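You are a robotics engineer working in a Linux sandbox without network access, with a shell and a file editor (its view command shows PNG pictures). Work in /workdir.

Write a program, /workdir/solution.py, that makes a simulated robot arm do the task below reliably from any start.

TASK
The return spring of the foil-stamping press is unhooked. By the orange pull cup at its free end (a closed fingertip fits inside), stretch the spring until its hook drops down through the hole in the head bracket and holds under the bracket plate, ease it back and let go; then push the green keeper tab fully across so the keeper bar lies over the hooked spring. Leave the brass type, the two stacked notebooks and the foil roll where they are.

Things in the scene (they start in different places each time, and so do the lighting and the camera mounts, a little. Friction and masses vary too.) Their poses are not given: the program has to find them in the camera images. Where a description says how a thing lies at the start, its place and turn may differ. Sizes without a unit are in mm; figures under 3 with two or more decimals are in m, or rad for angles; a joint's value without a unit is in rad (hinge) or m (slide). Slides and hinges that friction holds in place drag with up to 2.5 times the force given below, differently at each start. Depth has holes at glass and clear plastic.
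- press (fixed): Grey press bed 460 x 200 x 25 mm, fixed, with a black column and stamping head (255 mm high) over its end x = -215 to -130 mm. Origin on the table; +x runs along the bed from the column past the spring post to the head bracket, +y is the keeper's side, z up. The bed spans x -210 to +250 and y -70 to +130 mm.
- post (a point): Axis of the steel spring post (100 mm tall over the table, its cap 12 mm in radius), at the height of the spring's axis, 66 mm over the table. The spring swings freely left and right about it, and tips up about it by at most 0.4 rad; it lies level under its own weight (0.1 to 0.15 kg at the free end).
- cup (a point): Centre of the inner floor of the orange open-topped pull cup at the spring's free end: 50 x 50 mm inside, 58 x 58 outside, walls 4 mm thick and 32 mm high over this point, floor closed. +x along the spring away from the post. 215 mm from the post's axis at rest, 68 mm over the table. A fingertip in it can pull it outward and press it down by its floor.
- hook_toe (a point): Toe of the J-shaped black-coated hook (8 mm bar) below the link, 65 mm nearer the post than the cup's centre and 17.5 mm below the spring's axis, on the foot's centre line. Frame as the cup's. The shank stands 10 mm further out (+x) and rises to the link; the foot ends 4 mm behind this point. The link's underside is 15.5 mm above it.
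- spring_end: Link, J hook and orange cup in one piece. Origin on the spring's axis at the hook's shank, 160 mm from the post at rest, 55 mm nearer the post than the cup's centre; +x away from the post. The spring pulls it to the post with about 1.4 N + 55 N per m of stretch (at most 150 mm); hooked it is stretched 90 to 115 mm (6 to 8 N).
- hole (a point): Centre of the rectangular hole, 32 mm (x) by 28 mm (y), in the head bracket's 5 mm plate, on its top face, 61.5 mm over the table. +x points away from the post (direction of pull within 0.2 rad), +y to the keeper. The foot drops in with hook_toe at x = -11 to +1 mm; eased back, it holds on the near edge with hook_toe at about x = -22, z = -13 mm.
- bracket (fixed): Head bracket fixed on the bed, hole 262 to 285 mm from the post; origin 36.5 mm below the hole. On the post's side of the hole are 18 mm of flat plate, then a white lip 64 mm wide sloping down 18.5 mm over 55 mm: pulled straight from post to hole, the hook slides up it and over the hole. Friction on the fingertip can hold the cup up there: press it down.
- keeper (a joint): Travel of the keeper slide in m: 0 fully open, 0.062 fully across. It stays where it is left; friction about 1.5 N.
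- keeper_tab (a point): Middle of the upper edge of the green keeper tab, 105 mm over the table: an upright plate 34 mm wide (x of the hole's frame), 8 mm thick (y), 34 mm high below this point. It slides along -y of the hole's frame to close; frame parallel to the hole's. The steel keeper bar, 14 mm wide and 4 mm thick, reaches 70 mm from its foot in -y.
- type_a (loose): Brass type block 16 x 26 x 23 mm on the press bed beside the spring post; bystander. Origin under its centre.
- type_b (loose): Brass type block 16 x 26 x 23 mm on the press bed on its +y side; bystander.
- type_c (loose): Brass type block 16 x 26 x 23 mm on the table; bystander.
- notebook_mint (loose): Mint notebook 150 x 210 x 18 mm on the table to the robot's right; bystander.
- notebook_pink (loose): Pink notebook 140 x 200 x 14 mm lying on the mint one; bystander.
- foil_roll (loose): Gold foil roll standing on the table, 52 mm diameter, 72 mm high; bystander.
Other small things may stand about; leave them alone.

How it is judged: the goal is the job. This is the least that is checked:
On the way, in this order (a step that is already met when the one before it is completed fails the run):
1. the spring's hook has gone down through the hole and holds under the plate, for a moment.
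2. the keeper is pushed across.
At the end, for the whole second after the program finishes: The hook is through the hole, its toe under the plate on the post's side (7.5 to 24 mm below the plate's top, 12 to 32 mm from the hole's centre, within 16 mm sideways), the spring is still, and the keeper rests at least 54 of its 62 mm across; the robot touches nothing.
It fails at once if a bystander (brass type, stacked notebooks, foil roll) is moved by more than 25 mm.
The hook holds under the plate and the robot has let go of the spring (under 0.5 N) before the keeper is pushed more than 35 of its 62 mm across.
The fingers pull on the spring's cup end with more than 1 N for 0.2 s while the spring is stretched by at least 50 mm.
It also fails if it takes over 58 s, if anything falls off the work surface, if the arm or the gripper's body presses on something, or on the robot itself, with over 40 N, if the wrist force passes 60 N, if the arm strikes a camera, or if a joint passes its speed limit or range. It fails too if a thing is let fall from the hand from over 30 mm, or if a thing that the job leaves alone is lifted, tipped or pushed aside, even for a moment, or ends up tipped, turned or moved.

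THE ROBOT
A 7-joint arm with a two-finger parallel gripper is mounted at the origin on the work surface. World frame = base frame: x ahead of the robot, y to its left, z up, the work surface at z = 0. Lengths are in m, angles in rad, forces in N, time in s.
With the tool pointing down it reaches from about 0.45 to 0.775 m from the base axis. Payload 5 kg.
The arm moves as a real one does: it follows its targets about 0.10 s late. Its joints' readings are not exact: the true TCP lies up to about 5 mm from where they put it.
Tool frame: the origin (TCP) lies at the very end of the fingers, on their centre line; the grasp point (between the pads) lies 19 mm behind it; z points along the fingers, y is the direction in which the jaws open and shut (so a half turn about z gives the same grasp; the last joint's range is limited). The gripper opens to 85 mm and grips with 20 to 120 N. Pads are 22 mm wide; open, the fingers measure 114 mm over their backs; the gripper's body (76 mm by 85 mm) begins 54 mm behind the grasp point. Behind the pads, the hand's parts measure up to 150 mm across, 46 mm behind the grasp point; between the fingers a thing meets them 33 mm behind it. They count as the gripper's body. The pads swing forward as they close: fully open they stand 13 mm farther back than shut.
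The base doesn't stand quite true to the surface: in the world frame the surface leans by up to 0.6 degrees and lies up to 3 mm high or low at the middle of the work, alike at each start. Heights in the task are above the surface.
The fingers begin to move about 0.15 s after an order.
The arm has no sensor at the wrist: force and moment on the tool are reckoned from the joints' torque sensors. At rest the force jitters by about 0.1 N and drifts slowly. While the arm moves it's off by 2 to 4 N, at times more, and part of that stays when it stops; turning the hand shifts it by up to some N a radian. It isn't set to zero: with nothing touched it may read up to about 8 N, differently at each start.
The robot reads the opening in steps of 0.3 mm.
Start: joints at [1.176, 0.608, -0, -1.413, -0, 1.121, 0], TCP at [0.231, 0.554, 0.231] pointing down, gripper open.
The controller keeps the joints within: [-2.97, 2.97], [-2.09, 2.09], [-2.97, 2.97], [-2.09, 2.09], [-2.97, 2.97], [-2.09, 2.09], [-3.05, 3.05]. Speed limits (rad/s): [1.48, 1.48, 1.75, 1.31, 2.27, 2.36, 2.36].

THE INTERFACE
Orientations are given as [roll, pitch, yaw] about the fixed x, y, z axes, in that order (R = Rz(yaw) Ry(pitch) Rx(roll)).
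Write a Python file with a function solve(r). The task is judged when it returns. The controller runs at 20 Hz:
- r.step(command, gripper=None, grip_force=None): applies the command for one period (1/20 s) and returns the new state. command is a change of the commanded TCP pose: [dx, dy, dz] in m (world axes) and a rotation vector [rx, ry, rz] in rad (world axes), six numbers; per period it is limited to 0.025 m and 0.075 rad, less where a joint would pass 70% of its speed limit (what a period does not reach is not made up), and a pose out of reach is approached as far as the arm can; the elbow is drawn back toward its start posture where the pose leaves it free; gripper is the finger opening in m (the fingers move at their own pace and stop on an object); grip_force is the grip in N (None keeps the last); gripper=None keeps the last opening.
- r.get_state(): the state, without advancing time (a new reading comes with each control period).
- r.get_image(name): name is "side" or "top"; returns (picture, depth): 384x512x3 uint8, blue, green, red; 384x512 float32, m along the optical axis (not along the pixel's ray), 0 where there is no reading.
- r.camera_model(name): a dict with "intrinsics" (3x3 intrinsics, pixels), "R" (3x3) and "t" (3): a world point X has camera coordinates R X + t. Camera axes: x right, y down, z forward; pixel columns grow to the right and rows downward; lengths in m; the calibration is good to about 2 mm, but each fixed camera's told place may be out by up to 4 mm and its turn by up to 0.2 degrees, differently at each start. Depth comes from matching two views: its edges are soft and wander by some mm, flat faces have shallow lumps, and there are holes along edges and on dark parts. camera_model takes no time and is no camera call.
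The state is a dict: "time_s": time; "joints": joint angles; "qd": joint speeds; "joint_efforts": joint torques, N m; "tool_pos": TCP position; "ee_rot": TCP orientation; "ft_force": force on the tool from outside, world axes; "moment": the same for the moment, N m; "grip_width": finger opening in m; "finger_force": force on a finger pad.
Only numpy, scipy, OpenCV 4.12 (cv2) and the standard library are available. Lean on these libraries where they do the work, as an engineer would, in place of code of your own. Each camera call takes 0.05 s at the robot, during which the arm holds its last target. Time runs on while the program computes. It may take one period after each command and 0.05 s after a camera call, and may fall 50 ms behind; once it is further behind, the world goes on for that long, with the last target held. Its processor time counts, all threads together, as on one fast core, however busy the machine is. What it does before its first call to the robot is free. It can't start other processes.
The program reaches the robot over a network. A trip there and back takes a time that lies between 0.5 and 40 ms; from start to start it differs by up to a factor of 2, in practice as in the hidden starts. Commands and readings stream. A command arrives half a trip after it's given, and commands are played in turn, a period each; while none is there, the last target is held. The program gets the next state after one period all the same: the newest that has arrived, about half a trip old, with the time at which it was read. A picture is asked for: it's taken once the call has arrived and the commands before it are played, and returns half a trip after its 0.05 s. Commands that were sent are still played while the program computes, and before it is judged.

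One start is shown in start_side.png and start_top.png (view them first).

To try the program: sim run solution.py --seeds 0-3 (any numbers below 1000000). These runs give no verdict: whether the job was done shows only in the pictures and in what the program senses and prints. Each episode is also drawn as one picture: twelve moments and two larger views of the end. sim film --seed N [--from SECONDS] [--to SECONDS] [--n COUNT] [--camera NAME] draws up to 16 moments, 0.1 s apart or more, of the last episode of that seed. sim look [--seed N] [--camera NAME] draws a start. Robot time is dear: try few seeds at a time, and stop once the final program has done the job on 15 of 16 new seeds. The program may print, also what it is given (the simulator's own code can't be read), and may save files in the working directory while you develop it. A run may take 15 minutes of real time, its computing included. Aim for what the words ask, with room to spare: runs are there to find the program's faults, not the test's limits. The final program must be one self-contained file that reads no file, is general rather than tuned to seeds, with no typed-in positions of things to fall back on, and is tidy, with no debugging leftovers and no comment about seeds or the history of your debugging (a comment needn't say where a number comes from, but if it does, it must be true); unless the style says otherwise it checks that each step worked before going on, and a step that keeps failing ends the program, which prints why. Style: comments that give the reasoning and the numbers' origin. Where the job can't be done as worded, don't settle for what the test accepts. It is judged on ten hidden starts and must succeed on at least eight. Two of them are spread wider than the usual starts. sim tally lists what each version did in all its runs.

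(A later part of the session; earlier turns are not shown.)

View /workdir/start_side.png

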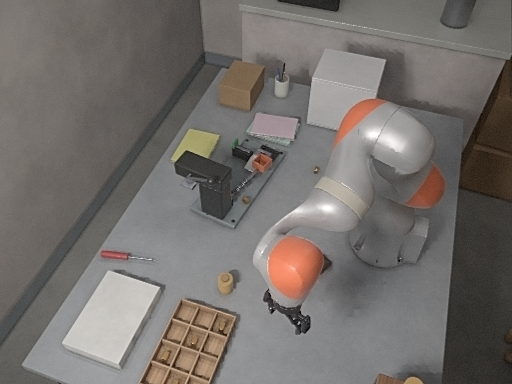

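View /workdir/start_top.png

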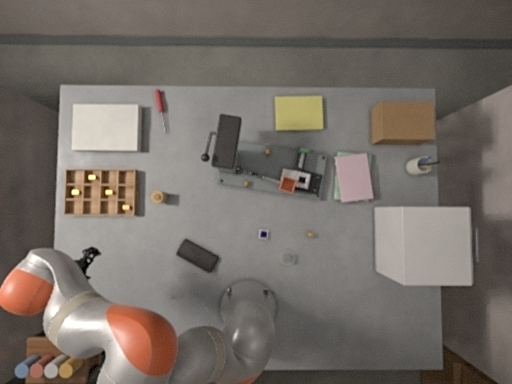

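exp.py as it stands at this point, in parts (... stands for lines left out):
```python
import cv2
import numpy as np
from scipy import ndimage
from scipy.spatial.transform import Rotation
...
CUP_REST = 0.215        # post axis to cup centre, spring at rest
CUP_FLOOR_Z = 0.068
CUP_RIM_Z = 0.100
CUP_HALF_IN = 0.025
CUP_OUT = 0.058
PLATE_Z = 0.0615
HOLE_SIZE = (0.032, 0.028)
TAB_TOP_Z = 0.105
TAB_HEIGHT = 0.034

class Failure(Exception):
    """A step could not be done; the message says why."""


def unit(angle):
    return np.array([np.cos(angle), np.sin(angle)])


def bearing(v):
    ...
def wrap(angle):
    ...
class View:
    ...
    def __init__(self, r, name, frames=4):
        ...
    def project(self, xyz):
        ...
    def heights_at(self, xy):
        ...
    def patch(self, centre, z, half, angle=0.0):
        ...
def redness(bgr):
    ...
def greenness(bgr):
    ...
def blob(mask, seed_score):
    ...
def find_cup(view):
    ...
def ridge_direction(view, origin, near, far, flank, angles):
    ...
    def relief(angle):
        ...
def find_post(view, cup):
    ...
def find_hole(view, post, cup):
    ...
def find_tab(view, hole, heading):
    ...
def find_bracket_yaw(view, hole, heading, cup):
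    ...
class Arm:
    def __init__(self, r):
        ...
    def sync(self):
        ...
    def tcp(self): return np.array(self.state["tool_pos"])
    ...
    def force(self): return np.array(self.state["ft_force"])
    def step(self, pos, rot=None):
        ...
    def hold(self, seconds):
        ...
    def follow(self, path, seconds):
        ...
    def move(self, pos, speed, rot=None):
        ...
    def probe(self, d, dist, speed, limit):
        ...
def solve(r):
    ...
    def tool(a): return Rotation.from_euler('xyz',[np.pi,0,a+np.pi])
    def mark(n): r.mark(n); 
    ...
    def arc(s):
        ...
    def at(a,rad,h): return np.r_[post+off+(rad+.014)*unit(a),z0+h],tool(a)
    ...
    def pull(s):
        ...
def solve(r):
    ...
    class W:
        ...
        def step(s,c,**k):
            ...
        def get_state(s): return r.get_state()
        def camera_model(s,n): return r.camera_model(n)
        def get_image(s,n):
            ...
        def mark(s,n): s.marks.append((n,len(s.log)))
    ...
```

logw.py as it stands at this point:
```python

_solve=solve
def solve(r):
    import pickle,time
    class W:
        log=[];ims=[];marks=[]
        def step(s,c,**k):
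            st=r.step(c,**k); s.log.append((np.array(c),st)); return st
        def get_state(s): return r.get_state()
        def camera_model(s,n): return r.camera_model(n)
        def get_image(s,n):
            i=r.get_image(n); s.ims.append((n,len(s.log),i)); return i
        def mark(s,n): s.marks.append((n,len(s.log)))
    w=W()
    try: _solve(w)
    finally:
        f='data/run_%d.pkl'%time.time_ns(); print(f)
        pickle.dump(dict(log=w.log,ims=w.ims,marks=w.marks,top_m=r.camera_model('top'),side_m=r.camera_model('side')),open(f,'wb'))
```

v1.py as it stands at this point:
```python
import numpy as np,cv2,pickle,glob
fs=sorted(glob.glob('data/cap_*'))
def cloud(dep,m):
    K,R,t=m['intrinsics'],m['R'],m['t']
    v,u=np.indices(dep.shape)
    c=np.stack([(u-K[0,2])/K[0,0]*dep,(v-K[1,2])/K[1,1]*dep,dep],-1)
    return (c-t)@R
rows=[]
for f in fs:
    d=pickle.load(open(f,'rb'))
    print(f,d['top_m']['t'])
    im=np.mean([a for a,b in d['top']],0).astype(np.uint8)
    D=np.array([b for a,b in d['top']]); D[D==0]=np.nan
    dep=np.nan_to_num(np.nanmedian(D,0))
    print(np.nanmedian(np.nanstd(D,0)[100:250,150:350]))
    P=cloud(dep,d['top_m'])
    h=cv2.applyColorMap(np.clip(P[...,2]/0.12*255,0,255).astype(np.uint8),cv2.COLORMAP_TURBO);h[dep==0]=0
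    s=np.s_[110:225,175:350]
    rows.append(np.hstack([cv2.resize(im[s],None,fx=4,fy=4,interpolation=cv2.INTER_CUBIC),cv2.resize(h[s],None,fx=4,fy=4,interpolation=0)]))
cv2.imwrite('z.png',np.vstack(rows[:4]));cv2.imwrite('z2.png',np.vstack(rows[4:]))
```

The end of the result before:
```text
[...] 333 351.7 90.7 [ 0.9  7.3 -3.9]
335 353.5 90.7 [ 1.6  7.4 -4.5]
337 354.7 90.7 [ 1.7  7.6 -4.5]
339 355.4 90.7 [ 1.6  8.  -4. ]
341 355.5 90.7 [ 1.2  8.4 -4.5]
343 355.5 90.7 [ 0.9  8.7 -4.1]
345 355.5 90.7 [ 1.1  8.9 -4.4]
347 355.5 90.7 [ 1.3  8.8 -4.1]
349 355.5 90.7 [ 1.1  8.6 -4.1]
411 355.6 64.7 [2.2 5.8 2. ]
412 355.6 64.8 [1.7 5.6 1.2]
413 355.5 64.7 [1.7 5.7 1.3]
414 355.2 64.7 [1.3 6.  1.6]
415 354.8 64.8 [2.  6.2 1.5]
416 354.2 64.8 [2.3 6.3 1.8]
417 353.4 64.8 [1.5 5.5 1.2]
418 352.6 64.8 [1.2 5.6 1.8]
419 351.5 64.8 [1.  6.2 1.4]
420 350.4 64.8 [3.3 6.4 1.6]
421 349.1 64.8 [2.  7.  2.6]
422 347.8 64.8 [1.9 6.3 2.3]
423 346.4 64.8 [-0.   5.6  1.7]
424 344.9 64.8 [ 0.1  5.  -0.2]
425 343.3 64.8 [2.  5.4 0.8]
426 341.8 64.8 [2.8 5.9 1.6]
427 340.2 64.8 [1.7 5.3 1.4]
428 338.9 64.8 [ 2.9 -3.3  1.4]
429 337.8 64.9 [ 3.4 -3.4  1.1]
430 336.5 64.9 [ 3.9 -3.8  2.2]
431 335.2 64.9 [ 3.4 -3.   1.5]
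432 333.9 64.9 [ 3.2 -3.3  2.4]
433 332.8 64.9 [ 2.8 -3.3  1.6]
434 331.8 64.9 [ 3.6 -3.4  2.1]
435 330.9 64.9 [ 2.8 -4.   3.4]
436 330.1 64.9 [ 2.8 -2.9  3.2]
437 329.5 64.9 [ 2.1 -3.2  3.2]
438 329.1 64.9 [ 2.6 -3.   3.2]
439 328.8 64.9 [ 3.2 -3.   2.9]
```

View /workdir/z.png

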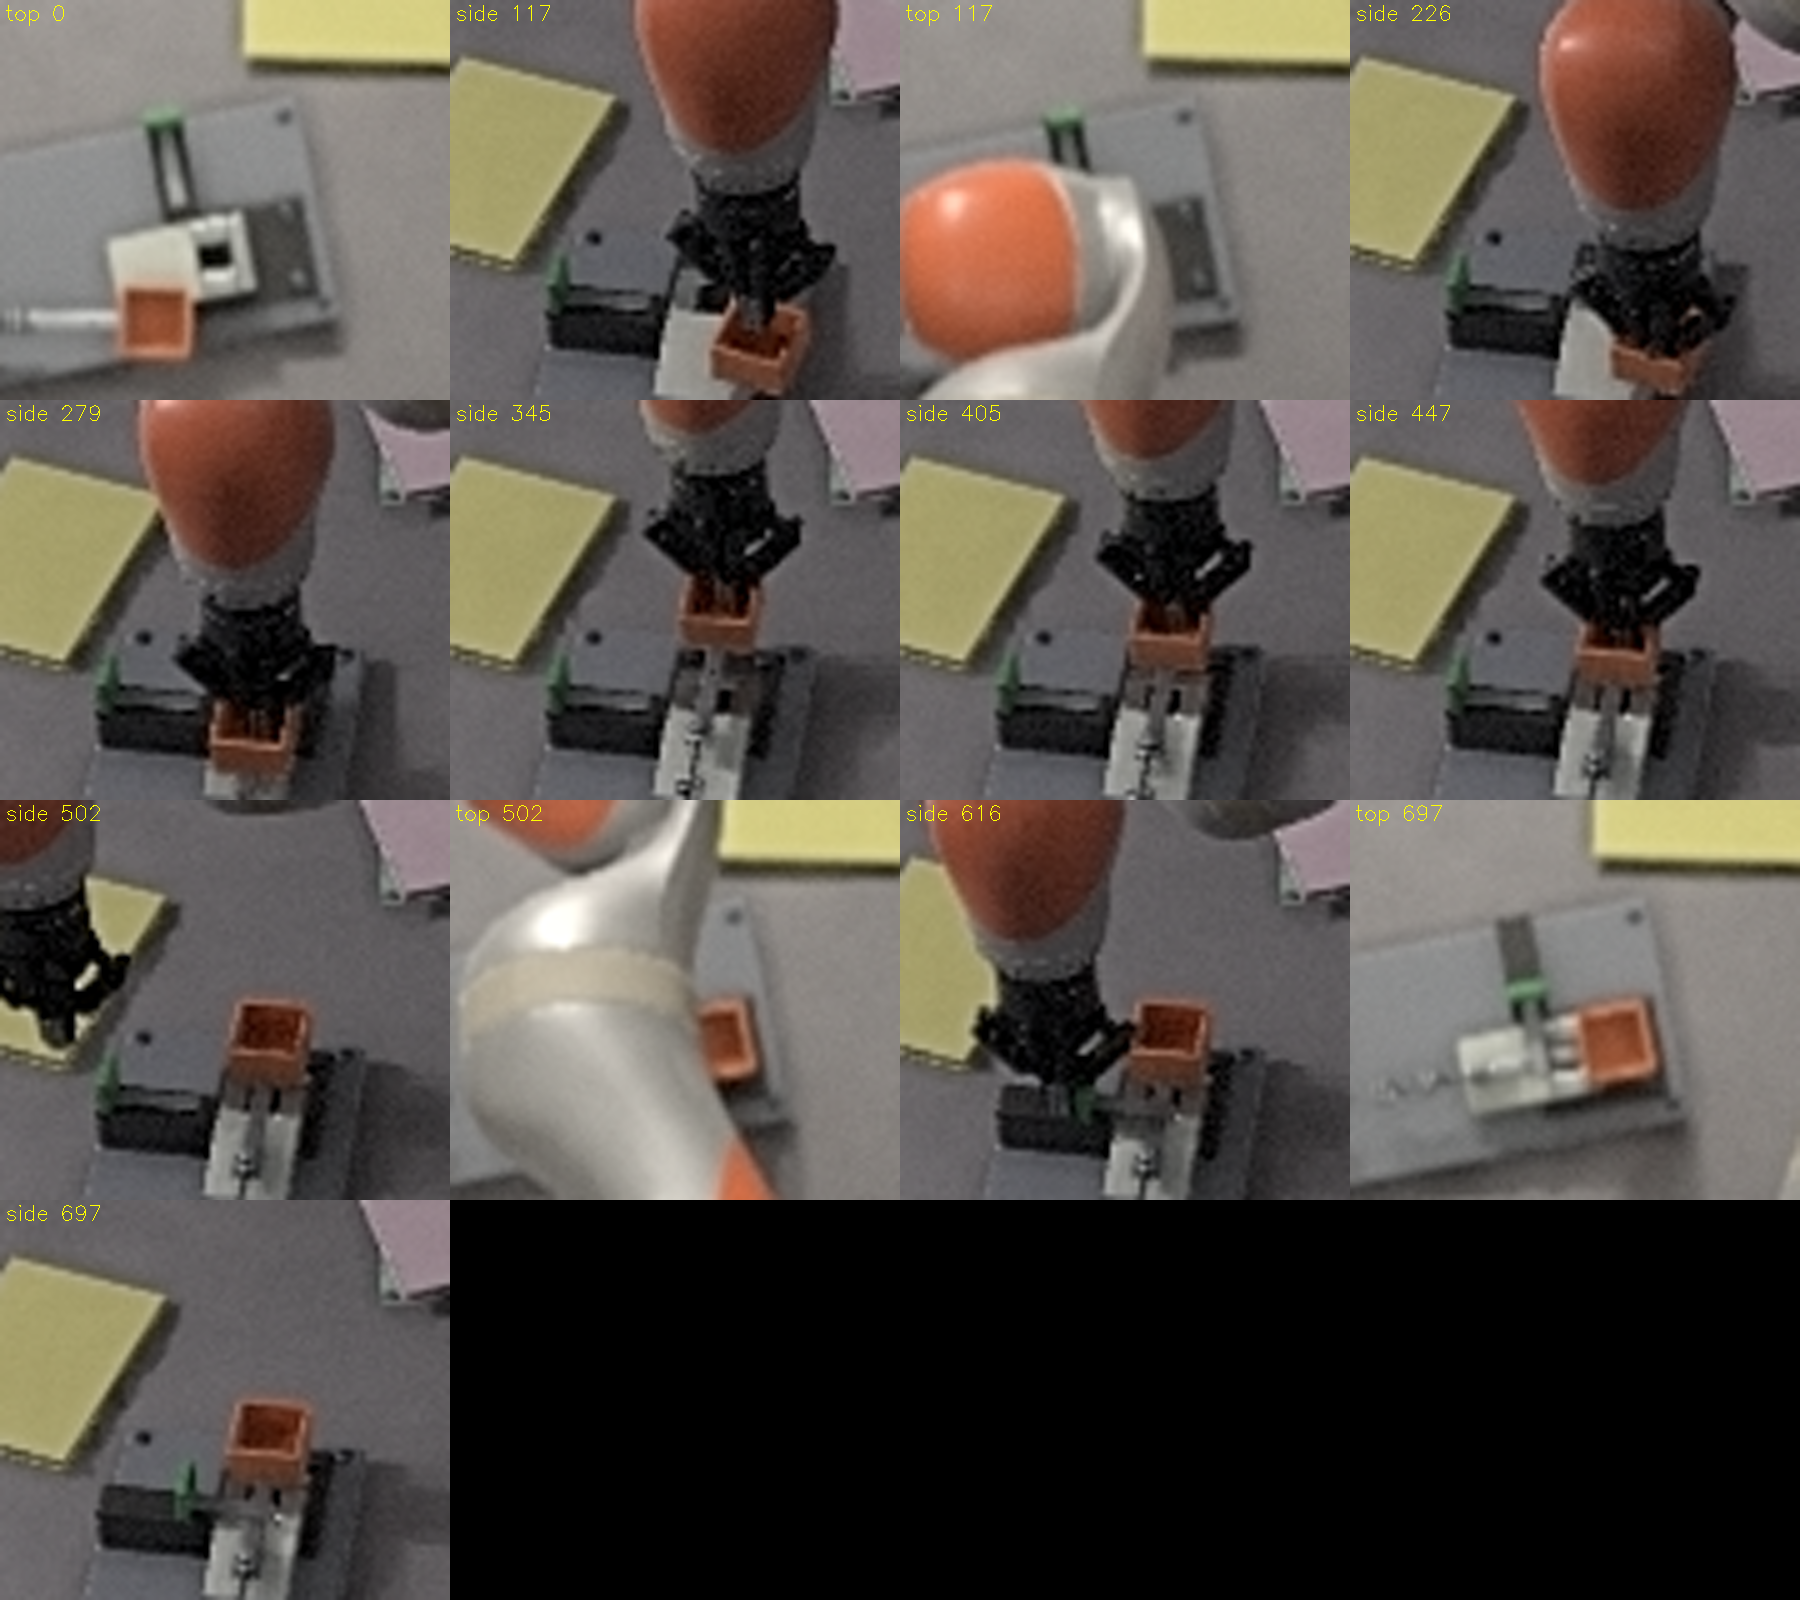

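```bash
cd /workdir; cat > solution.py <<'E'
"""Hook the return spring of the foil-stamping press and close its keeper.

The top camera gives the layout of post, cup, hole and keeper tab. Distances within
that picture are good to 1 or 2 mm, but the picture as a whole can be 10 mm off the
robot's own reckoning, and the hook's window is only 12 mm long. So the closed fingertip
first feels for the cup's floor and wall, and the pull is measured from there.

Lengths are in m, angles in rad, forces in N, times in s.
"""
import cv2
import numpy as np
from scipy import ndimage
from scipy.spatial.transform import Rotation

# ---- From the task description ----
PERIOD = 0.05
CUP_REST = 0.215            # post axis to cup centre, spring at rest
CUP_FLOOR_Z = 0.068
CUP_RIM_Z = 0.100
CUP_WIDTH = 0.058           # outside
CUP_HEIGHT = 0.036          # 32 mm of wall on a floor taken to be as thick as the walls
CUP_SLACK = 0.025 - 0.011   # half the cup's inside less half a pad's width
CUP_AT_DROP = 0.065 - 0.005     # cup past the hole with the toe mid-window (-11 to +1 mm)
CUP_AT_HOOKED = 0.065 - 0.022   # cup past the hole with the toe under the plate
HOLE_REACH = (0.262, 0.285)     # post to hole
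HOLE_AREA = 0.032 * 0.028
PLATE_Z = 0.0615
TAB_MID_Z = 0.105 - 0.034 / 2
TAB_FOOT_Z = 0.105 - 0.034
KEEPER_TRAVEL = 0.062
TAB_TO_FINGER = 0.004 + (0.114 - 0.085) / 2     # half the tab plus one finger's thickness

# ---- Measured in trial runs ----
TRAVEL_Z = 0.34             # the press's lever, the tallest thing on the way, is 0.29 high
TAB_CLOSED_Y = 0.056        # tab from the hole's centre line, keeper on its end stop
TOOL_LENGTH = 0.30          # wrist centre to fingertip
# The arm is stiff (15 to 35 N/mm) and 0.1 s late, so each mm/s of approach speed adds
# up to 3 N to a hard contact. Contacts that are expected are met at these speeds.
TOUCH_SPEED = 0.008
PRESS_SPEED = 0.005         # hook on the plate: vertical, the stiffest direction
TOUCH_FORCE = 6.0           # clear of the 2 to 4 N by which the reading is off in motion

DOWN = np.array([0.0, 0.0, -1.0])


class Failure(Exception):
    """A step could not be done; the message says why."""


def unit(angle):
    return np.array([np.cos(angle), np.sin(angle)])


def left_of(angle):
    return unit(angle + np.pi / 2)


def bearing(v):
    return np.arctan2(v[1], v[0])


def wrap(angle):
    return (angle + np.pi) % (2 * np.pi) - np.pi


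def distance(a, b):
    return np.linalg.norm(a - b, axis=-1)


# ======================================= Seeing =======================================

class View:
    """A few averaged frames of one camera, with each pixel's height over the table."""

    def __init__(self, r, name, frames=4):
        shots = [r.get_image(name) for _ in range(frames)]
        model = r.camera_model(name)
        self.name = name
        self.K, self.R, self.t = (np.asarray(model[k]) for k in ("intrinsics", "R", "t"))
        self.colour = np.mean([shot[0] for shot in shots], axis=0, dtype=np.float32)
        depths = np.array([shot[1] for shot in shots])
        readings = (depths > 0).sum(axis=0)
        depth = depths.sum(axis=0) / np.maximum(readings, 1)
        v, u = np.indices(depth.shape)
        rays = np.dstack([u, v, np.ones_like(u)]) @ np.linalg.inv(self.K).T
        points = (rays * depth[..., None] - self.t) @ self.R
        x, y, z = np.moveaxis(points, -1, 0)
        self.xy = points[..., :2]
        self.in_reach = (readings > 0) & (x > 0.25) & (x < 0.85) & (np.abs(y) < 0.55)

        # Depth is off by some mm as a whole, so heights are taken from the table as
        # this camera sees it: a plane fitted in a narrowing band.
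        sample = points[self.in_reach][::5]
        basis = np.c_[sample[:, :2], np.ones(len(sample))]
        plane = np.zeros(3)
        for band in (0.015, 0.008, 0.005):
            on = np.abs(sample[:, 2] - basis @ plane) < band
            plane = np.linalg.lstsq(basis[on], sample[on, 2], rcond=None)[0]
        height = z - plane[0] * x - plane[1] * y - plane[2]
        self.height = np.where(readings > 0, height, 0).astype(np.float32)

    def sample(self, image, xy, z):
        """Values of image where it shows the world points xy (a 2-D array) at height z."""
        p = (np.dstack([xy, np.full(xy.shape[:2], z)]) @ self.R.T + self.t) @ self.K.T
        pixels = (p[..., :2] / p[..., 2:]).astype(np.float32)
        return cv2.remap(image, pixels, None, cv2.INTER_LINEAR)

    def patch(self, centre, z, half, angle=0.0):
        """Colour on a square 1 mm grid at height z, and the grid's world xy.

        The parts' heights are known, so this places them better than the depth does.
        """
        steps = np.arange(-round(half * 1000), round(half * 1000) + 1) / 1000
        xy = centre + steps[:, None, None] * unit(angle) + steps[None, :, None] * left_of(angle)
        return self.sample(self.colour, xy, z), xy


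def blob(mask, score):
    """The connected part of mask that holds its best-scoring cell."""
    labels, _ = ndimage.label(mask)
    return mask & (labels == labels.flat[np.argmax(np.where(mask, score, -np.inf))])


def find_cup(view):
    """Centre of the cup: a box's outline is centred on its middle from any side."""
    hue, saturation, _ = cv2.split(cv2.cvtColor(view.colour / 255, cv2.COLOR_BGR2HSV))
    # The cup's hue is near 18 degrees; the height band leaves out the arm's own orange.
    orange = (view.in_reach & (hue > 6) & (hue < 29) & (saturation > 0.4)
              & (view.height > 0.05) & (view.height < CUP_RIM_Z + 0.015))
    labels, _ = ndimage.label(orange)
    camera = -view.R.T @ view.t
    for label in np.argsort(-np.bincount(labels.ravel())[1:])[:5] + 1:
        rough = view.xy[labels == label].mean(axis=0)
        colour, xy = view.patch(rough, CUP_RIM_Z - CUP_HEIGHT / 2, 0.08)
        red = colour[..., 2] - colour[..., 1]
        off_centre = distance(xy, rough)
        outline = blob(red > 0.5 * np.median(red[off_centre < 0.025]), -off_centre)
        outline = ndimage.binary_fill_holes(outline)
        # Seen at a slant, the walls add to the outline.
        slant = distance(camera[:2], rough) / (camera[2] - CUP_RIM_Z)
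        size = np.sqrt(CUP_WIDTH * (CUP_WIDTH + CUP_HEIGHT * slant))
        if abs(np.sqrt(outline.sum()) / 1000 / size - 1) < 0.2:
            return xy[outline].mean(axis=0)
    raise Failure(f"the orange cup is not to be found in the {view.name} view")


def find_post(view, cup):
    """The post lies 215 mm from the cup, along the thin ridge that the spring makes."""
    near, far, flank = 0.075, 0.19, 0.02    # clear of the lip, the column and the coil
    along = np.arange(near, far, 0.004)[:, None]

    def relief(angle):
        line, side = cup + along * unit(angle), flank * left_of(angle)
        lines = np.array([line, line + side, line - side])
        middle, left, right = view.sample(view.height, lines, PLATE_Z)
        # Capped, so that a long low ridge beats a short tall one.
        return np.minimum(middle - np.maximum(left, right), 0.025).mean()

    angle = max(np.arange(-np.pi, np.pi, 0.03), key=relief)
    if relief(angle) < 0.01:
        raise Failure("no spring is to be seen at the cup")
    raised = view.in_reach & (view.height > 0.045) & (view.height < 0.09)
    offsets, weights = view.xy[raised] - cup, view.height[raised] - 0.045
    for _ in range(3):
        x, y = offsets @ unit(angle), offsets @ left_of(angle)
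        on = (x > near) & (x < far) & (np.abs(y) < flank)
        angle = bearing(weights[on] @ offsets[on])
    return cup + CUP_REST * unit(angle)


def find_hole(view, post, cup):
    """The hole is a dark spot in a bright rim at the plate's height."""
    heading, reach = bearing(cup - post), np.mean(HOLE_REACH)
    colour, xy = view.patch(post + reach * unit(heading), PLATE_Z, 0.18, heading)
    grey = colour.max(axis=-1)      # the brightest channel: the cup counts as rim
    core = cv2.blur(grey, (19, 19))
    # Closing with a square larger than the hole fills it to the level of its rim.
    square = np.ones((41, 41), np.uint8)
    rim = cv2.morphologyEx(cv2.blur(grey, (5, 5)), cv2.MORPH_CLOSE, square)
    rim_z = cv2.morphologyEx(view.sample(view.height, xy, PLATE_Z), cv2.MORPH_CLOSE, square)
    contrast = (rim - core) / (core + 30)
    contrast[(np.abs(distance(xy, post) - reach) > 0.03) | (np.abs(rim_z - PLATE_Z) > 0.016)] = 0
    hole = xy.reshape(-1, 2)[np.argmax(contrast)]
    for _ in range(2):
        colour, xy = view.patch(hole, PLATE_Z, 0.025, bearing(hole - post))
        light = colour.max(axis=-1) ** 2.2      # without gamma, half level is the true edge
        off_centre = distance(xy, hole)
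        level = (np.median(light[off_centre < 0.006]) + np.percentile(light, 75)) / 2
        dark = blob(light <= level, -off_centre)
        hole = xy[dark].mean(axis=0)
    if contrast.max() < 0.8 or not 0.5 < dark.sum() * 1e-6 / HOLE_AREA < 1.5:
        raise Failure("the hole in the head bracket is not to be found")
    return hole


def find_bracket_yaw(view, hole, heading, cup):
    """The edges of plate, lip and keeper all run along or across the hole's frame."""
    colour, xy = view.patch(hole, PLATE_Z, 0.10, heading)
    gx, gy = np.gradient(cv2.GaussianBlur(colour.mean(axis=-1), (0, 0), 2))
    slopes = (gx + 1j * gy)[(distance(xy, hole) < 0.10) & (distance(xy, cup) > 0.055)]
    # Taking each edge's angle fourfold makes edges a quarter turn apart agree.
    return heading + np.angle(np.sum(np.abs(slopes) ** 2 * np.exp(4j * np.angle(slopes)))) / 4


def find_tab(view, hole, yaw):
    """Centre of the green tab, anywhere on its travel on the hole's +y side."""
    colour, xy = view.patch(hole + 0.085 * left_of(yaw), TAB_MID_Z, 0.08, yaw)
    green = cv2.blur(colour[..., 1] - np.maximum(colour[..., 0], colour[..., 2]), (3, 3))
    green -= np.median(green)
    # Green notebooks lie low. The dilation allows for the depth's soft edges.
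    tallest = cv2.dilate(view.sample(view.height, xy, TAB_MID_Z), np.ones((25, 25), np.uint8))
    green[tallest < TAB_FOOT_Z] = 0
    if green.max() < 8:
        raise Failure("the green keeper tab is not to be found")
    tab = blob(green > 0.5 * green.max(), green)
    return np.average(xy[tab], axis=0, weights=green[tab])


class Layout:
    """Where the parts are at the start, as the top camera has them."""

    def __init__(self, view):
        self.cup = find_cup(view)
        self.post = find_post(view, self.cup)
        self.hole = find_hole(view, self.post, self.cup)
        self.rest_heading = bearing(self.cup - self.post)
        self.heading = self.rest_heading + wrap(bearing(self.hole - self.post) - self.rest_heading)
        self.reach = distance(self.hole, self.post)
        self.yaw = find_bracket_yaw(view, self.hole, self.heading, self.cup)
        self.tab = find_tab(view, self.hole, self.yaw)


# ======================================= Moving =======================================

def hand_pose(heading, xy):
    """Hand pointing down at xy, its jaws across heading.

    Straight down, the elbow meets its limit at 0.41 m from the base axis and is straight
    at 0.82 m. Near either end the hand leans just enough to keep the wrist inside.
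    """
    radius = np.linalg.norm(xy)
    lean = np.arcsin((np.clip(radius, 0.435, 0.765) - radius) / TOOL_LENGTH)
    # Of the two equal turns of the hand, take the one nearer its start (yaw 1.18).
    yaw = heading % np.pi
    return (Rotation.from_rotvec(lean * np.r_[left_of(bearing(xy)), 0])
            * Rotation.from_euler("xyz", [np.pi, 0, yaw]))


class Arm:
    """Keeps the commanded pose, since r.step takes only changes of it. Jaws stay shut."""

    def __init__(self, r):
        self.r = r
        self.state = r.get_state()
        self.sync()

    @property
    def tcp(self):
        return np.array(self.state["tool_pos"])

    @property
    def force(self):
        return np.array(self.state["ft_force"])

    def sync(self):
        """At rest and touching nothing, the arm is where it is commanded to be."""
        self.pos = self.tcp
        self.rot = Rotation.from_euler("xyz", self.state["ee_rot"])

    def step(self, pos, rot):
        change = np.r_[pos - self.pos, (rot * self.rot.inv()).as_rotvec()]
        self.state = self.r.step(change, gripper=0.0, grip_force=40)
        self.pos, self.rot = pos, rot

    def hold(self, seconds):
        for _ in range(round(seconds / PERIOD)):
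            self.step(self.pos, self.rot)

    def follow(self, path, seconds, rot=None):
        """Go along path(0..1), easing in and out and turning to rot; returns the forces."""
        start = self.rot
        turn = np.zeros(3) if rot is None else (rot * start.inv()).as_rotvec()
        seconds = max(seconds, np.linalg.norm(turn) / 0.6, 0.3)
        forces = []
        for phase in np.linspace(0, np.pi, int(np.ceil(seconds / PERIOD)) + 1)[1:]:
            s = (1 - np.cos(phase)) / 2
            self.step(path(s), Rotation.from_rotvec(s * turn) * start)
            forces.append(self.force)
        return np.array(forces)

    def move(self, pos, speed, rot=None):
        start = self.pos
        return self.follow(lambda s: start + s * (pos - start), distance(pos, start) / speed, rot)

    def move_to_height(self, z, speed):
        self.move(np.r_[self.pos[:2], z], speed)

    def travel(self, xy, rot=None):
        """Rise over everything, then go round the base to xy."""
        self.move_to_height(TRAVEL_Z, 0.2)
        r0, r1 = np.linalg.norm(self.pos[:2]), np.linalg.norm(xy)
        b0, b1 = bearing(self.pos), bearing(xy)
        # 0.55 rad/s on average peaks at 0.86, under 70% of the first joint's limit.
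        self.follow(lambda s: np.r_[(r0 + s * (r1 - r0)) * unit(b0 + s * (b1 - b0)), TRAVEL_Z],
                    max(abs(b1 - b0) / 0.55, abs(r1 - r0) / 0.15), rot)
        self.hold(0.3)
        self.sync()

    def check_arrived(self, where):
        self.hold(0.3)
        if distance(self.tcp, self.pos) > 0.003:
            raise Failure(f"the arm does not reach the place {where}")

    def probe(self, direction, legs, limit=TOUCH_FORCE):
        """Advance by legs of (length, speed) until something pushes back.

        Returns where the contact began, or None. The reading has no true zero, so it is
        compared with its own median on the way. On contact the command is taken back at
        once, as it runs ahead of the arm and the force would go on rising.
        """
        places, pushes = [self.tcp], [-self.force @ direction]
        for length, speed in legs:
            count = max(int(np.ceil(length / (speed * PERIOD))), 1)
            for _ in range(count):
                self.step(self.pos + direction * length / count, self.rot)
                places.append(self.tcp)
                pushes.append(-self.force @ direction)
                rise = np.array(pushes) - np.median(pushes[-30:])
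                if rise[-1] > limit:
                    contact = places[np.flatnonzero(rise < limit / 3)[-1]]
                    back = (self.pos - contact) @ direction + 0.0005
                    self.step(self.pos - back * direction, self.rot)
                    self.hold(0.2)
                    return contact
        return None


# ======================================= The job =======================================

class Job:
    # The foot hangs 17 mm below the plate's top, which is up to 24 mm out at the
    # fingertip. Lifted by this much it clears the plate.
    LIFT = 0.027
    # Gap kept over the cup's floor, so that pressing begins only when it is meant to.
    FLOOR_GAP = 0.001
    # Stretch for the swing: enough for the fingertip's friction to carry the cup along,
    # less than the 9 mm after which the hook may reach the lip.
    SWING_REACH = CUP_REST + 0.004

    def __init__(self, r):
        self.r = r
        self.layout = Layout(View(r, "top"))
        self.arm = Arm(r)
        self.side_shift = np.zeros(2)   # side camera's xy less the top camera's
        self.shift = np.zeros(2)        # robot's xy less the top camera's
        self.level = CUP_FLOOR_Z        # robot's z of the cup's floor, spring level

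    def run(self):
        self.enter_cup()
        self.feel_wall()
        self.hook_spring()
        self.let_go()
        self.close_keeper()

    def pulling(self, heading, reach, lift=0.0):
        """Fingertip on the cup's outer wall, the cup's centre at reach from the post."""
        xy = self.layout.post + self.shift + (reach + CUP_SLACK) * unit(heading)
        return np.r_[xy, self.level + self.FLOOR_GAP + lift]

    def enter_cup(self):
        """Lower the fingertip into the cup until it feels the floor."""
        arm, cup, heading = self.arm, self.layout.cup, self.layout.rest_heading
        rot = hand_pose(heading, cup)
        arm.travel(cup, rot)
        # From here the arm cannot hide the cup from the side camera. The cameras' errors
        # are independent, so their mean is the better aim.
        self.side_shift = find_cup(View(self.r, "side")) - cup
        if np.linalg.norm(self.side_shift) > 0.03:
            raise Failure("the two cameras disagree about where the cup is")
        aim = cup + self.side_shift / 2

        # Heights are good to 8 mm (table 3, TCP 5). A stop at the rim's height is a miss;
        # the fingertip has less room across the spring, so that way is tried first.
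        above = CUP_RIM_Z + 0.010
        for along, across in ((0, 0), (0, 0.009), (0, -0.009), (0.011, 0), (-0.011, 0)):
            arm.move(np.r_[aim + along * unit(heading) + across * left_of(heading), above], 0.14, rot)
            arm.check_arrived("over the cup")
            contact = arm.probe(DOWN, [(0.020, 0.012), (0.012, 0.025), (0.024, TOUCH_SPEED)])
            if contact is None:
                raise Failure("the fingertip found no floor where the cup was seen")
            if contact[2] < (CUP_FLOOR_Z + CUP_RIM_Z) / 2:
                self.level = contact[2]
                return
            print("The fingertip met the cup's rim; shifting.")
            arm.move_to_height(above, 0.04)
        raise Failure("the fingertip keeps landing on the cup's rim")

    def feel_wall(self):
        """Tie the picture to the robot along the spring.

        The spring at rest is on its stop, so the cup's inner wall is firm. Across the
        spring no touch is needed: friction keeps the fingertip at its place on the wall,
        so the picture's error is the same at the cup and at the hole, and cancels.
        """
        arm, outward = self.arm, unit(self.layout.rest_heading)
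        arm.move_to_height(self.level + 0.003, 0.02)
        arm.hold(0.2)
        contact = arm.probe(-np.r_[outward, 0], [(2 * CUP_SLACK + 0.004, TOUCH_SPEED)])
        if contact is None:
            raise Failure("the fingertip found no wall in the cup")
        self.shift = contact[:2] + CUP_SLACK * outward - self.layout.cup

    def hook_spring(self):
        """Swing the spring into line, stretch it over the hole, press, and ease back."""
        arm, lay = self.arm, self.layout
        swing = lay.heading - lay.rest_heading
        arm.move(self.pulling(lay.rest_heading, self.SWING_REACH), 0.035)
        # The hand turns with the cup, so that the fingers stay flat on its wall.
        arm.follow(lambda s: self.pulling(lay.rest_heading + s * swing, self.SWING_REACH),
                   abs(swing) / 0.2, Rotation.from_euler("z", swing) * arm.rot)

        def on_pull(reach):
            # Rise with the lip: the foot meets its lower end with the cup 38 mm short of
            # the hole, and is 2 mm short of its top with the cup 15 mm past the hole.
            lift = np.interp(reach - lay.reach, [-0.040, 0.015], [0, self.LIFT])
            return self.pulling(lay.heading, reach, lift)

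        drop = lay.reach + CUP_AT_DROP
        stroke = drop - self.SWING_REACH
        arm.follow(lambda s: on_pull(self.SWING_REACH + s * stroke), stroke / 0.045)

        # The window is 12 mm long and 20 mm wide: these steps leave no gap between tries.
        for along, across in ((0, 0), (0.008, 0), (-0.008, 0), (0, 0.012), (0, -0.012)):
            over = self.pulling(lay.heading + across / drop, drop + along, self.LIFT)
            arm.move(over, 0.03)
            if not self.press_down():
                print("The hook stands on the plate; shifting.")
            elif self.ease_back():
                return
            else:
                print("The hook did not hold; trying again.")
                arm.move(np.r_[over[:2], arm.pos[2]], 0.03)
            arm.move(over, 0.03)

        # Give the spring back gently: let go of out here, it would fly back.
        arm.move(on_pull(drop), 0.03)
        arm.follow(lambda s: on_pull(drop - s * (drop - CUP_REST + CUP_SLACK)), stroke / 0.04)
        arm.move_to_height(CUP_RIM_Z + 0.04, 0.08)
        raise Failure("the hook does not go through the hole and hold")

    def press_down(self):
        """Lower the cup to level; it gets there only with the hook through the hole."""
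        arm = self.arm
        arm.hold(0.25)
        # A miss stops it 21 mm over level, or up to 5 mm lower on the hole's edge.
        slow_to = self.level + 0.016
        arm.probe(DOWN, [(arm.pos[2] - slow_to, PRESS_SPEED), (0.012, 0.015), (0.004, TOUCH_SPEED)])
        arm.hold(0.15)
        # Level, the toe is 4 mm under the plate, which is 5 mm at the fingertip.
        return arm.tcp[2] < self.level + 0.004

    def ease_back(self):
        """Ease back to the middle of the hooked cup; true if the plate took the load."""
        arm, lay = self.arm, self.layout
        inward = -np.r_[unit(lay.heading), 0]
        middle = self.pulling(lay.heading, lay.reach + CUP_AT_HOOKED - CUP_SLACK)
        pull = arm.move(arm.pos + ((middle - arm.pos) @ inward) * inward, 0.018) @ inward
        # Both readings are taken moving the same way, so the arm's own friction cancels.
        # Hooked, all 6 to 8 N leave the fingertip; not hooked, 55 N/m gives under 2 N.
        return np.median(pull[4:10]) - np.median(pull[-6:]) > 3.5

    def check_hooked(self, cup):
        """Hooked, the cup is 43 mm past the hole; with the toe on the edge, 54 mm."""
        offset = cup - self.layout.hole
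        along, across = offset @ unit(self.layout.heading), offset @ left_of(self.layout.heading)
        if abs(along - CUP_AT_HOOKED) > 0.009 or abs(across) > 0.02:
            raise Failure(f"the spring is not hooked: its cup is {along * 1000:.0f} mm past "
                          f"the hole and {across * 1000:.0f} mm to the side")

    def let_go(self):
        """Lift out of the cup, go behind the tab, and see that the spring stayed hooked."""
        self.arm.move_to_height(self.level + 0.07, 0.07)
        self.go_behind(self.layout.tab)
        self.check_hooked(find_cup(View(self.r, "side")) - self.side_shift)

    def go_behind(self, tab):
        """Hover behind the tab, leaving 20 mm for the picture's error."""
        xy = tab + self.shift + (TAB_TO_FINGER + 0.020) * left_of(self.layout.yaw)
        self.arm.move(np.r_[xy, self.level + 0.07], 0.13, hand_pose(self.layout.yaw, xy))
        self.arm.check_arrived("behind the keeper tab")

    def close_keeper(self):
        """Push the tab to its end stop, then stand clear and look at the result."""
        arm, lay = self.arm, self.layout
        opening, tab = left_of(lay.yaw), lay.tab
        for _ in range(2):
            # 15 mm over the cup's floor is 12 mm over the tab's foot and its housing.
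            arm.move_to_height(self.level + 0.015, 0.07)
            arm.hold(0.2)
            stop = lay.hole + self.shift + (TAB_CLOSED_Y + TAB_TO_FINGER) * opening
            # Slow for the last 12 mm. The limit allows for up to 3.75 N of slide friction.
            quick = max((arm.pos[:2] - stop) @ opening - 0.012, 0.001)
            arm.probe(-np.r_[opening, 0], [(quick, 0.028), (0.028, TOUCH_SPEED)], TOUCH_FORCE + 2)
            arm.move(arm.pos + 0.012 * np.r_[opening, 0], 0.04)
            # 0.6 rad back toward the start, the arm is out of the top camera's way.
            arm.travel(0.6 * unit(bearing(lay.hole) + 0.6))

            view = View(self.r, "top")
            self.check_hooked(find_cup(view))
            tab = find_tab(view, lay.hole, lay.yaw)
            short = (tab - lay.hole) @ opening - TAB_CLOSED_Y
            if short < 0.005:
                return
            print(f"The keeper is {short * 1000:.0f} mm short of closed.")
            arm.travel(tab)
            self.go_behind(tab)
        raise Failure("the keeper does not go fully across")


def solve(r):
    try:
        Job(r).run()
    except Failure as why:
        print(f"Stopped: {why}.")
    else:
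        print("The spring is hooked and the keeper is closed.")
E
cat > logw.py <<'E'

_solve=solve
def solve(r):
    import pickle,time
    class W:
        log=[];ims=[];marks=[]
        def step(s,c,**k):
            st=r.step(c,**k); s.log.append((np.array(c),st)); return st
        def get_state(s): return r.get_state()
        def camera_model(s,n): return r.camera_model(n)
        def get_image(s,n):
            i=r.get_image(n); s.ims.append((n,len(s.log),i)); return i
    w=W(); J=[]; mm=lambda x:np.round(np.array(x)*1e3,1)
    def wrapm(cls,n,post=None):
        f=getattr(cls,n)
        def g(self,*a,**k):
            i=len(w.log); w.marks.append((n,i))
            if cls is Job and not J: J.append(self)
            out=f(self,*a,**k)
            if post: post(self,out,i,*a)
            return out
        setattr(cls,n,g)
    def p_wall(j,o,i):
        l=j.layout;u=unit(l.rest_heading);n=left_of(l.rest_heading)
        print('cup',mm(l.cup),'L',mm(l.reach),'swing %.2f yaw %.2f'%(l.heading-l.rest_heading,l.yaw-l.heading),'tab',mm((l.tab-l.hole)@left_of(l.yaw)),'| side_shift',mm([j.side_shift@u,j.side_shift@n]),'shift along',mm(j.shift@u),'level',mm(j.level))
    def p_ease(j,o,i):
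        l=j.layout;u=unit(l.heading);S=[s for c,s in w.log[i:]];F=np.array([-s['ft_force'][:2]@u for s in S]);k=np.argmin(F[2:]-F[:-2])+1
        print('ease',o,'drop %.1f'%(np.median(F[4:10])-np.median(F[-6:])),'released after',mm((S[0]['tool_pos']-S[k]['tool_pos'])[:2]@u),'z',mm(S[0]['tool_pos'][2]-j.level))
    def p_chk(j,o,i,cup):
        l=j.layout;print('  cup at',mm([(cup-l.hole)@unit(l.heading),(cup-l.hole)@left_of(l.heading)]))
    def p_probe(a,o,i,d,*x):
        F=np.array([-s['ft_force']@d for c,s in w.log[i:]]);j=J[0];l=j.layout
        print('  probe t=%.1f'%a.state['time_s'],'none' if o is None else mm(o[2]-j.level),'peak %.1f'%(F.max()-np.median(F)),'' if o is None or len(x)<2 else ('stop err',float(mm((o[:2]-l.hole-j.shift)@left_of(l.yaw)-TAB_CLOSED_Y-TAB_TO_FINGER))))
    wrapm(Job,'enter_cup');wrapm(Job,'feel_wall',p_wall);wrapm(Job,'hook_spring');wrapm(Job,'press_down');wrapm(Job,'ease_back',p_ease);wrapm(Job,'check_hooked',p_chk);wrapm(Job,'close_keeper');wrapm(Arm,'probe',p_probe)
    global find_tab
    ft=find_tab
    def find_tab(v,h,y):
        t=ft(v,h,y)
        if J: print('  tab y',mm((t-h)@left_of(y)),'moved',mm((J[0].layout.tab-t)@left_of(y)))
        return t
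    try: _solve(w)
    finally:
        f='data/run_%d.pkl'%time.time_ns(); print(f)
        pickle.dump(dict(log=w.log,ims=w.ims,marks=w.marks,top_m=r.camera_model('top'),side_m=r.camera_model('side')),open(f,'wb'))
E
python3 - <<'E'
import pickle,glob
from solution import *
class Fake:
    def __init__(s,d): s.d=d;s.i=0
    def get_image(s,n): s.i+=1; return s.d[n][s.i%len(s.d[n])]
    def camera_model(s,n): return s.d[n+'_m']
for f in sorted(glob.glob('data/cap_*')):
    d=Fake(pickle.load(open(f,'rb')));l=Layout(View(d,'top'));print(l.cup.round(4),round(l.reach,4),((find_cup(View(d,'side'))-l.cup)*1e3).round(1))
E
cat solution.py logw.py > exp.py; sim run exp.py --seeds 0-3
```

```text
[ 0.4624 -0.1273] 0.274 [4.6 7. ]
[ 0.4785 -0.1714] 0.2598 [-0.5 -2.8]
[ 0.4224 -0.1466] 0.2793 [-7.9  4.6]
[0.5446 0.0537] 0.2694 [ 2.5 -8.5]
[0.5269 0.022 ] 0.2672 [4.  2.7]
[0.5129 0.0255] 0.2741 [2.3 5.4]
[ 0.4699 -0.0778] 0.2617 [2.9 2.4]
[ 0.4276 -0.0051] 0.2834 [2.8 2.3]
seed 0: ran (35.57 s, 0.12 s of it while the program computed)
  peaks (forces smoothed over 0.04 s; joint_speed as a share of its limit): {'wrist_N': 13.34, 'joint_speed': 0.5}
  printed:
      probe t=10.4 -2.4 peak 6.4 
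      probe t=12.4 3.0 peak 11.6 
    cup [ 422.3 -146.6] L 279.2 swing 0.24 yaw -0.00 tab 112.8 | side_shift [-1.2 -9.5] shift along 5.0 level 65.6
      probe t=21.6 none peak 2.1 
    ease True drop 8.1 released after 11.9 z -0.1
      cup at [40.4 -0.5]
      probe t=31.1 15.1 peak 10.7 ('stop err', 4.6)
      cup at [44.8  0.7]
      tab y 57.9 moved 54.8
    The spring is hooked and the keeper is closed.
    data/run_1799219680236692228.pkl
seed 1: ran (35.18 s, 0.17 s of it while the program computed)
  peaks (forces smoothed over 0.04 s; joint_speed as a share of its limit): {'wrist_N': 15.61, 'joint_speed': 0.6}
  printed:
      probe t=9.7 -1.6 peak 7.0 
      probe t=11.7 3.0 peak 9.3 
    cup [544.5  53.7] L 269.4 swing 0.23 yaw -0.03 tab 116.4 | side_shift [7.7 2.5] shift along 9.1 level 66.4
      probe t=20.6 none peak 2.3 
    ease True drop 5.8 released after 14.6 z -0.1
      cup at [44.8  0.8]
      probe t=30.6 15.0 peak 12.8 ('stop err', 1.8)
      cup at [44.1  2.9]
      tab y 55.7 moved 60.6
    The spring is hooked and the keeper is closed.
    data/run_1799219676609548734.pkl
seed 2: ran (36.56 s, 0.13 s of it while the program computed)
  peaks (forces smoothed over 0.04 s; joint_speed as a share of its limit): {'wrist_N': 15.47, 'joint_speed': 0.52}
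  printed:
      probe t=10.5 -2.7 peak 7.4 
      probe t=12.1 3.0 peak 11.5 
    cup [ 462.4 -127.3] L 274.0 swing 0.30 yaw -0.10 tab 114.6 | side_shift [-8.1  1.3] shift along 4.4 level 65.3
      probe t=21.5 none peak 1.8 
    ease True drop 6.5 released after 14.4 z -0.1
      cup at [41.1  0.1]
      probe t=32.0 15.0 peak 10.6 ('stop err', -3.3)
      cup at [44.4  0.6]
      tab y 58.1 moved 56.5
    The spring is hooked and the keeper is closed.
    data/run_1799219681972133600.pkl
seed 3: ran (36.71 s, 0.13 s of it while the program computed)
  peaks (forces smoothed over 0.04 s; joint_speed as a share of its limit): {'wrist_N': 15.06, 'joint_speed': 0.5}
  printed:
      probe t=10.6 -2.7 peak 6.2 
      probe t=13.6 3.0 peak 12.7 
    cup [ 478.5 -171.4] L 259.8 swing 0.17 yaw -0.07 tab 119.6 | side_shift [ 2.5 -0.1] shift along -1.0 level 65.3
      probe t=22.0 none peak 2.3 
    ease True drop 6.2 released after 10.4 z -0.1
      cup at [40.6  0.8]
      probe t=32.2 15.1 peak 12.4 ('stop err', 0.7)
      cup at [46.   1.9]
      tab y 58.4 moved 61.1
    The spring is hooked and the keeper is closed.
    data/run_1799219679570542952.pkl
seed 0 drawn, picture: /workdir/pics/film_14_0.png
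seed 1 drawn, picture: /workdir/pics/film_14_1.png
seed 2 drawn, picture: /workdir/pics/film_14_2.png
seed 3 drawn, picture: /workdir/pics/film_14_3.png
4 run
```

```bash
cd /workdir; python3 - <<'E'
s=open('solution.py').read()
s=s.replace("TAB_CLOSED_Y = 0.056        #","TAB_CLOSED_Y = 0.0575       #")
s=s.replace("""TOOL_LENGTH = 0.30 ""","""PULL_BIAS = 0.004           # by where the hook takes the load, the planned pull is this short
TOOL_LENGTH = 0.30 """)
s=s.replace("drop = lay.reach + CUP_AT_DROP\n","drop = lay.reach + PULL_BIAS + CUP_AT_DROP\n")
s=s.replace("lay.reach + CUP_AT_HOOKED - CUP_SLACK)","lay.reach + PULL_BIAS + CUP_AT_HOOKED - CUP_SLACK)")
open('solution.py','w').write(s)
w=open('logw.py').read()
def var(n,*p):
    t=s
    for a,b in p:
        assert a in t,a; t=t.replace(a,b)
    open(n,'w').write(t+w)
var('f_rim.py',("aim = cup + self.side_shift / 2","aim = cup + self.side_shift / 2 + 0.019*left_of(heading)"))
var('f_long.py',("drop = lay.reach + PULL_BIAS","drop = lay.reach + 0.011 + PULL_BIAS"))
var('f_lean.py',("np.clip(radius, 0.435, 0.765)","np.clip(radius, 0.49, 0.62)"),("self.reach = distance","self.heading += 0.05; self.reach = distance"))
E
sim run f_rim.py --seeds 4; sim run f_long.py --seeds 5; sim run f_lean.py --seeds 6
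```

```text
seed 4: ran (41.38 s, 0.12 s of it while the program computed)
  peaks (forces smoothed over 0.04 s; joint_speed as a share of its limit): {'wrist_N': 14.88, 'joint_speed': 0.55}
  printed:
      probe t=7.5 24.4 peak 6.6 
    The fingertip met the cup's rim; shifting.
      probe t=10.1 30.9 peak 7.0 
    The fingertip met the cup's rim; shifting.
      probe t=15.3 -1.6 peak 6.5 
      probe t=17.5 3.0 peak 8.8 
    cup [512.9  25.5] L 274.1 swing 0.12 yaw -0.07 tab 117.4 | side_shift [-5.9  0.4] shift along 1.1 level 66.4
      probe t=26.0 none peak 2.0 
    ease True drop 8.9 released after 18.6 z -0.0
      cup at [39.7 -0.6]
      probe t=36.7 15.0 peak 10.9 ('stop err', -4.6)
      cup at [45.3  0.9]
      tab y 59.2 moved 58.2
    The spring is hooked and the keeper is closed.
    data/run_1799219742783668355.pkl
seed 4 drawn, picture: /workdir/pics/film_15_4.png
1 run
seed 5: ran (41.04 s, 0.06 s of it while the program computed)
  peaks (forces smoothed over 0.04 s; joint_speed as a share of its limit): {'wrist_N': 14.06, 'joint_speed': 0.52}
  printed:
      probe t=10.3 -2.7 peak 8.0 
      probe t=12.5 3.0 peak 10.0 
    cup [469.9 -77.8] L 261.7 swing 0.32 yaw -0.08 tab 112.9 | side_shift [-3.7  1.7] shift along 1.5 level 65.3
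      probe t=19.6 23.9 peak 9.7 
    The hook stands on the plate; shifting.
      probe t=21.7 24.4 peak 8.6 
    The hook stands on the plate; shifting.
      probe t=26.7 none peak 2.3 
    ease True drop 7.2 released after 19.3 z -0.0
      cup at [43.8  0.2]
      probe t=36.5 15.0 peak 11.9 ('stop err', 2.2)
      cup at [45.5  0.6]
      tab y 59.3 moved 53.6
    The spring is hooked and the keeper is closed.
    data/run_1799219779484248386.pkl
seed 5 drawn, picture: /workdir/pics/film_16_5.png
1 run
seed 6: ran (45.77 s, 0.12 s of it while the program computed)
  peaks (forces smoothed over 0.04 s; joint_speed as a share of its limit): {'wrist_N': 14.28, 'joint_speed': 0.5}
  printed:
      probe t=9.8 -1.6 peak 7.6 
      probe t=12.3 3.0 peak 9.8 
    cup [427.6  -5.1] L 283.3 swing 0.24 yaw -0.12 tab 118.5 | side_shift [-2.9  2.2] shift along 0.6 level 66.4
      probe t=19.0 24.4 peak 9.4 
    The hook stands on the plate; shifting.
      probe t=21.2 24.4 peak 9.0 
    The hook stands on the plate; shifting.
      probe t=23.6 24.4 peak 9.9 
    The hook stands on the plate; shifting.
      probe t=26.0 24.6 peak 9.0 
    The hook stands on the plate; shifting.
      probe t=31.2 none peak 2.4 
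    ease True drop 8.2 released after 17.3 z -0.1
      cup at [42.9  1.8]
      probe t=41.2 15.0 peak 11.2 ('stop err', 1.9)
      cup at [46.5  2.5]
      tab y 57.6 moved 60.9
    The spring is hooked and the keeper is closed.
    data/run_1799219815251459368.pkl
seed 6 drawn, picture: /workdir/pics/film_17_6.png
1 run
```

```bash
cd /workdir; python3 - <<'E'
s=open('solution.py').read()
def rep(a,b):
    global s
    assert s.count(a)==1,a; s=s.replace(a,b)
rep("good to 1 or 2 mm, but the picture as a whole can be 10 mm off the\nrobot's","good to a few mm, but the picture as a whole can be 10 mm off the\nrobot's")
rep("TAB_CLOSED_Y = 0.0575       #","TAB_CLOSED_Y = 0.058        #")
rep("PULL_BIAS = 0.004           # by where the hook takes the load, the planned pull is this short\n","PULL_BIAS = 0.004           # the hook takes the load this much further out than pictured\n")
rep("TOOL_LENGTH = 0.30          # wrist centre to fingertip\n","")
rep("KEEPER_TRAVEL = 0.062\n","")
rep("""    Straight down, the elbow meets its limit at 0.41 m from the base axis and is straight
    at 0.82 m. Near either end the hand leans just enough to keep the wrist inside.
    \"\"\"
""","""    The start pose fits links of 0.42 and 0.40 m and 0.30 m from wrist to fingertip. So
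    the elbow meets its limit with the wrist 0.41 m from the base axis and is straight at
    0.82 m. Near either end the hand leans just enough to keep the wrist well inside.
    \"\"\"
""")
rep("/ TOOL_LENGTH)","/ 0.30)")
rep("A stop at the rim's height is a miss;\n        # the fingertip has less room across the spring, so that way is tried first.","A stop any higher is on the rim;\n        # the fingertip has less room across the spring, so that way is tried first.")
rep("contact[2] < (CUP_FLOOR_Z + CUP_RIM_Z) / 2","contact[2] < CUP_FLOOR_Z + 0.009")
rep("""to the side")

""","""to the side")
        return along

""")
rep("            self.check_hooked(find_cup(view))\n","            cup_past_hole = self.check_hooked(find_cup(view))\n")
rep("""            short = (tab - lay.hole) @ opening - TAB_CLOSED_Y
            if short < 0.005:
                return
            print(f"The keeper is {short * 1000:.0f} mm short of closed.")
""","""            short = (tab - lay.hole) @ opening - TAB_CLOSED_Y
            print(f"Seen from above: cup {cup_past_hole * 1000:.1f} mm past the hole, "
                  f"keeper {short * 1000:.1f} mm from its stop.")
            # The picture is good to 2 mm here and the keeper may be 8 mm short at most.
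            if short < 0.005:
                return
""")
open('solution.py','w').write(s)
E
sim run solution.py --seeds 100-107
```

```text
seed 100: ran (36.43 s, 0.08 s of it while the program computed)
  peaks (forces smoothed over 0.04 s; joint_speed as a share of its limit): {'wrist_N': 16.11, 'joint_speed': 0.52}
  printed:
    Seen from above: cup 44.9 mm past the hole, keeper -0.7 mm from its stop.
    The spring is hooked and the keeper is closed.
seed 101: ran (35.87 s, 0.08 s of it while the program computed)
  peaks (forces smoothed over 0.04 s; joint_speed as a share of its limit): {'wrist_N': 12.02, 'joint_speed': 0.51}
  printed:
    Seen from above: cup 45.4 mm past the hole, keeper 2.8 mm from its stop.
    The spring is hooked and the keeper is closed.
seed 102: ran (35.8 s, 0.08 s of it while the program computed)
  peaks (forces smoothed over 0.04 s; joint_speed as a share of its limit): {'wrist_N': 16.95, 'joint_speed': 0.51}
  printed:
    Seen from above: cup 47.8 mm past the hole, keeper 0.8 mm from its stop.
    The spring is hooked and the keeper is closed.
seed 103: ran (34.88 s, 0.07 s of it while the program computed)
  peaks (forces smoothed over 0.04 s; joint_speed as a share of its limit): {'wrist_N': 14.73, 'joint_speed': 0.52}
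  printed:
    Seen from above: cup 47.1 mm past the hole, keeper 0.2 mm from its stop.
    The spring is hooked and the keeper is closed.
seed 104: ran (35.47 s, 0.07 s of it while the program computed)
  peaks (forces smoothed over 0.04 s; joint_speed as a share of its limit): {'wrist_N': 13.86, 'joint_speed': 0.51}
  printed:
    Seen from above: cup 46.3 mm past the hole, keeper 0.0 mm from its stop.
    The spring is hooked and the keeper is closed.
seed 105: ran (34.83 s, 0.05 s of it while the program computed)
  peaks (forces smoothed over 0.04 s; joint_speed as a share of its limit): {'wrist_N': 16.72, 'joint_speed': 0.51}
  printed:
    Seen from above: cup 46.2 mm past the hole, keeper 3.9 mm from its stop.
    The spring is hooked and the keeper is closed.
seed 106: ran (37.78 s, 0.08 s of it while the program computed)
  peaks (forces smoothed over 0.04 s; joint_speed as a share of its limit): {'wrist_N': 16.62, 'joint_speed': 0.5}
  printed:
    Seen from above: cup 45.1 mm past the hole, keeper -0.1 mm from its stop.
    The spring is hooked and the keeper is closed.
seed 107: ran (36.76 s, 0.07 s of it while the program computed)
  peaks (forces smoothed over 0.04 s; joint_speed as a share of its limit): {'wrist_N': 14.8, 'joint_speed': 0.49}
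  printed:
    Seen from above: cup 45.1 mm past the hole, keeper -1.0 mm from its stop.
    The spring is hooked and the keeper is closed.
seed 100 drawn, picture: /workdir/pics/film_25_100.png
seed 101 drawn, picture: /workdir/pics/film_25_101.png
seed 102 drawn, picture: /workdir/pics/film_25_102.png
seed 103 drawn, picture: /workdir/pics/film_25_103.png
seed 104 drawn, picture: /workdir/pics/film_25_104.png
seed 105 drawn, picture: /workdir/pics/film_25_105.png
seed 106 drawn, picture: /workdir/pics/film_25_106.png
seed 107 drawn, picture: /workdir/pics/film_25_107.png
8 run
```

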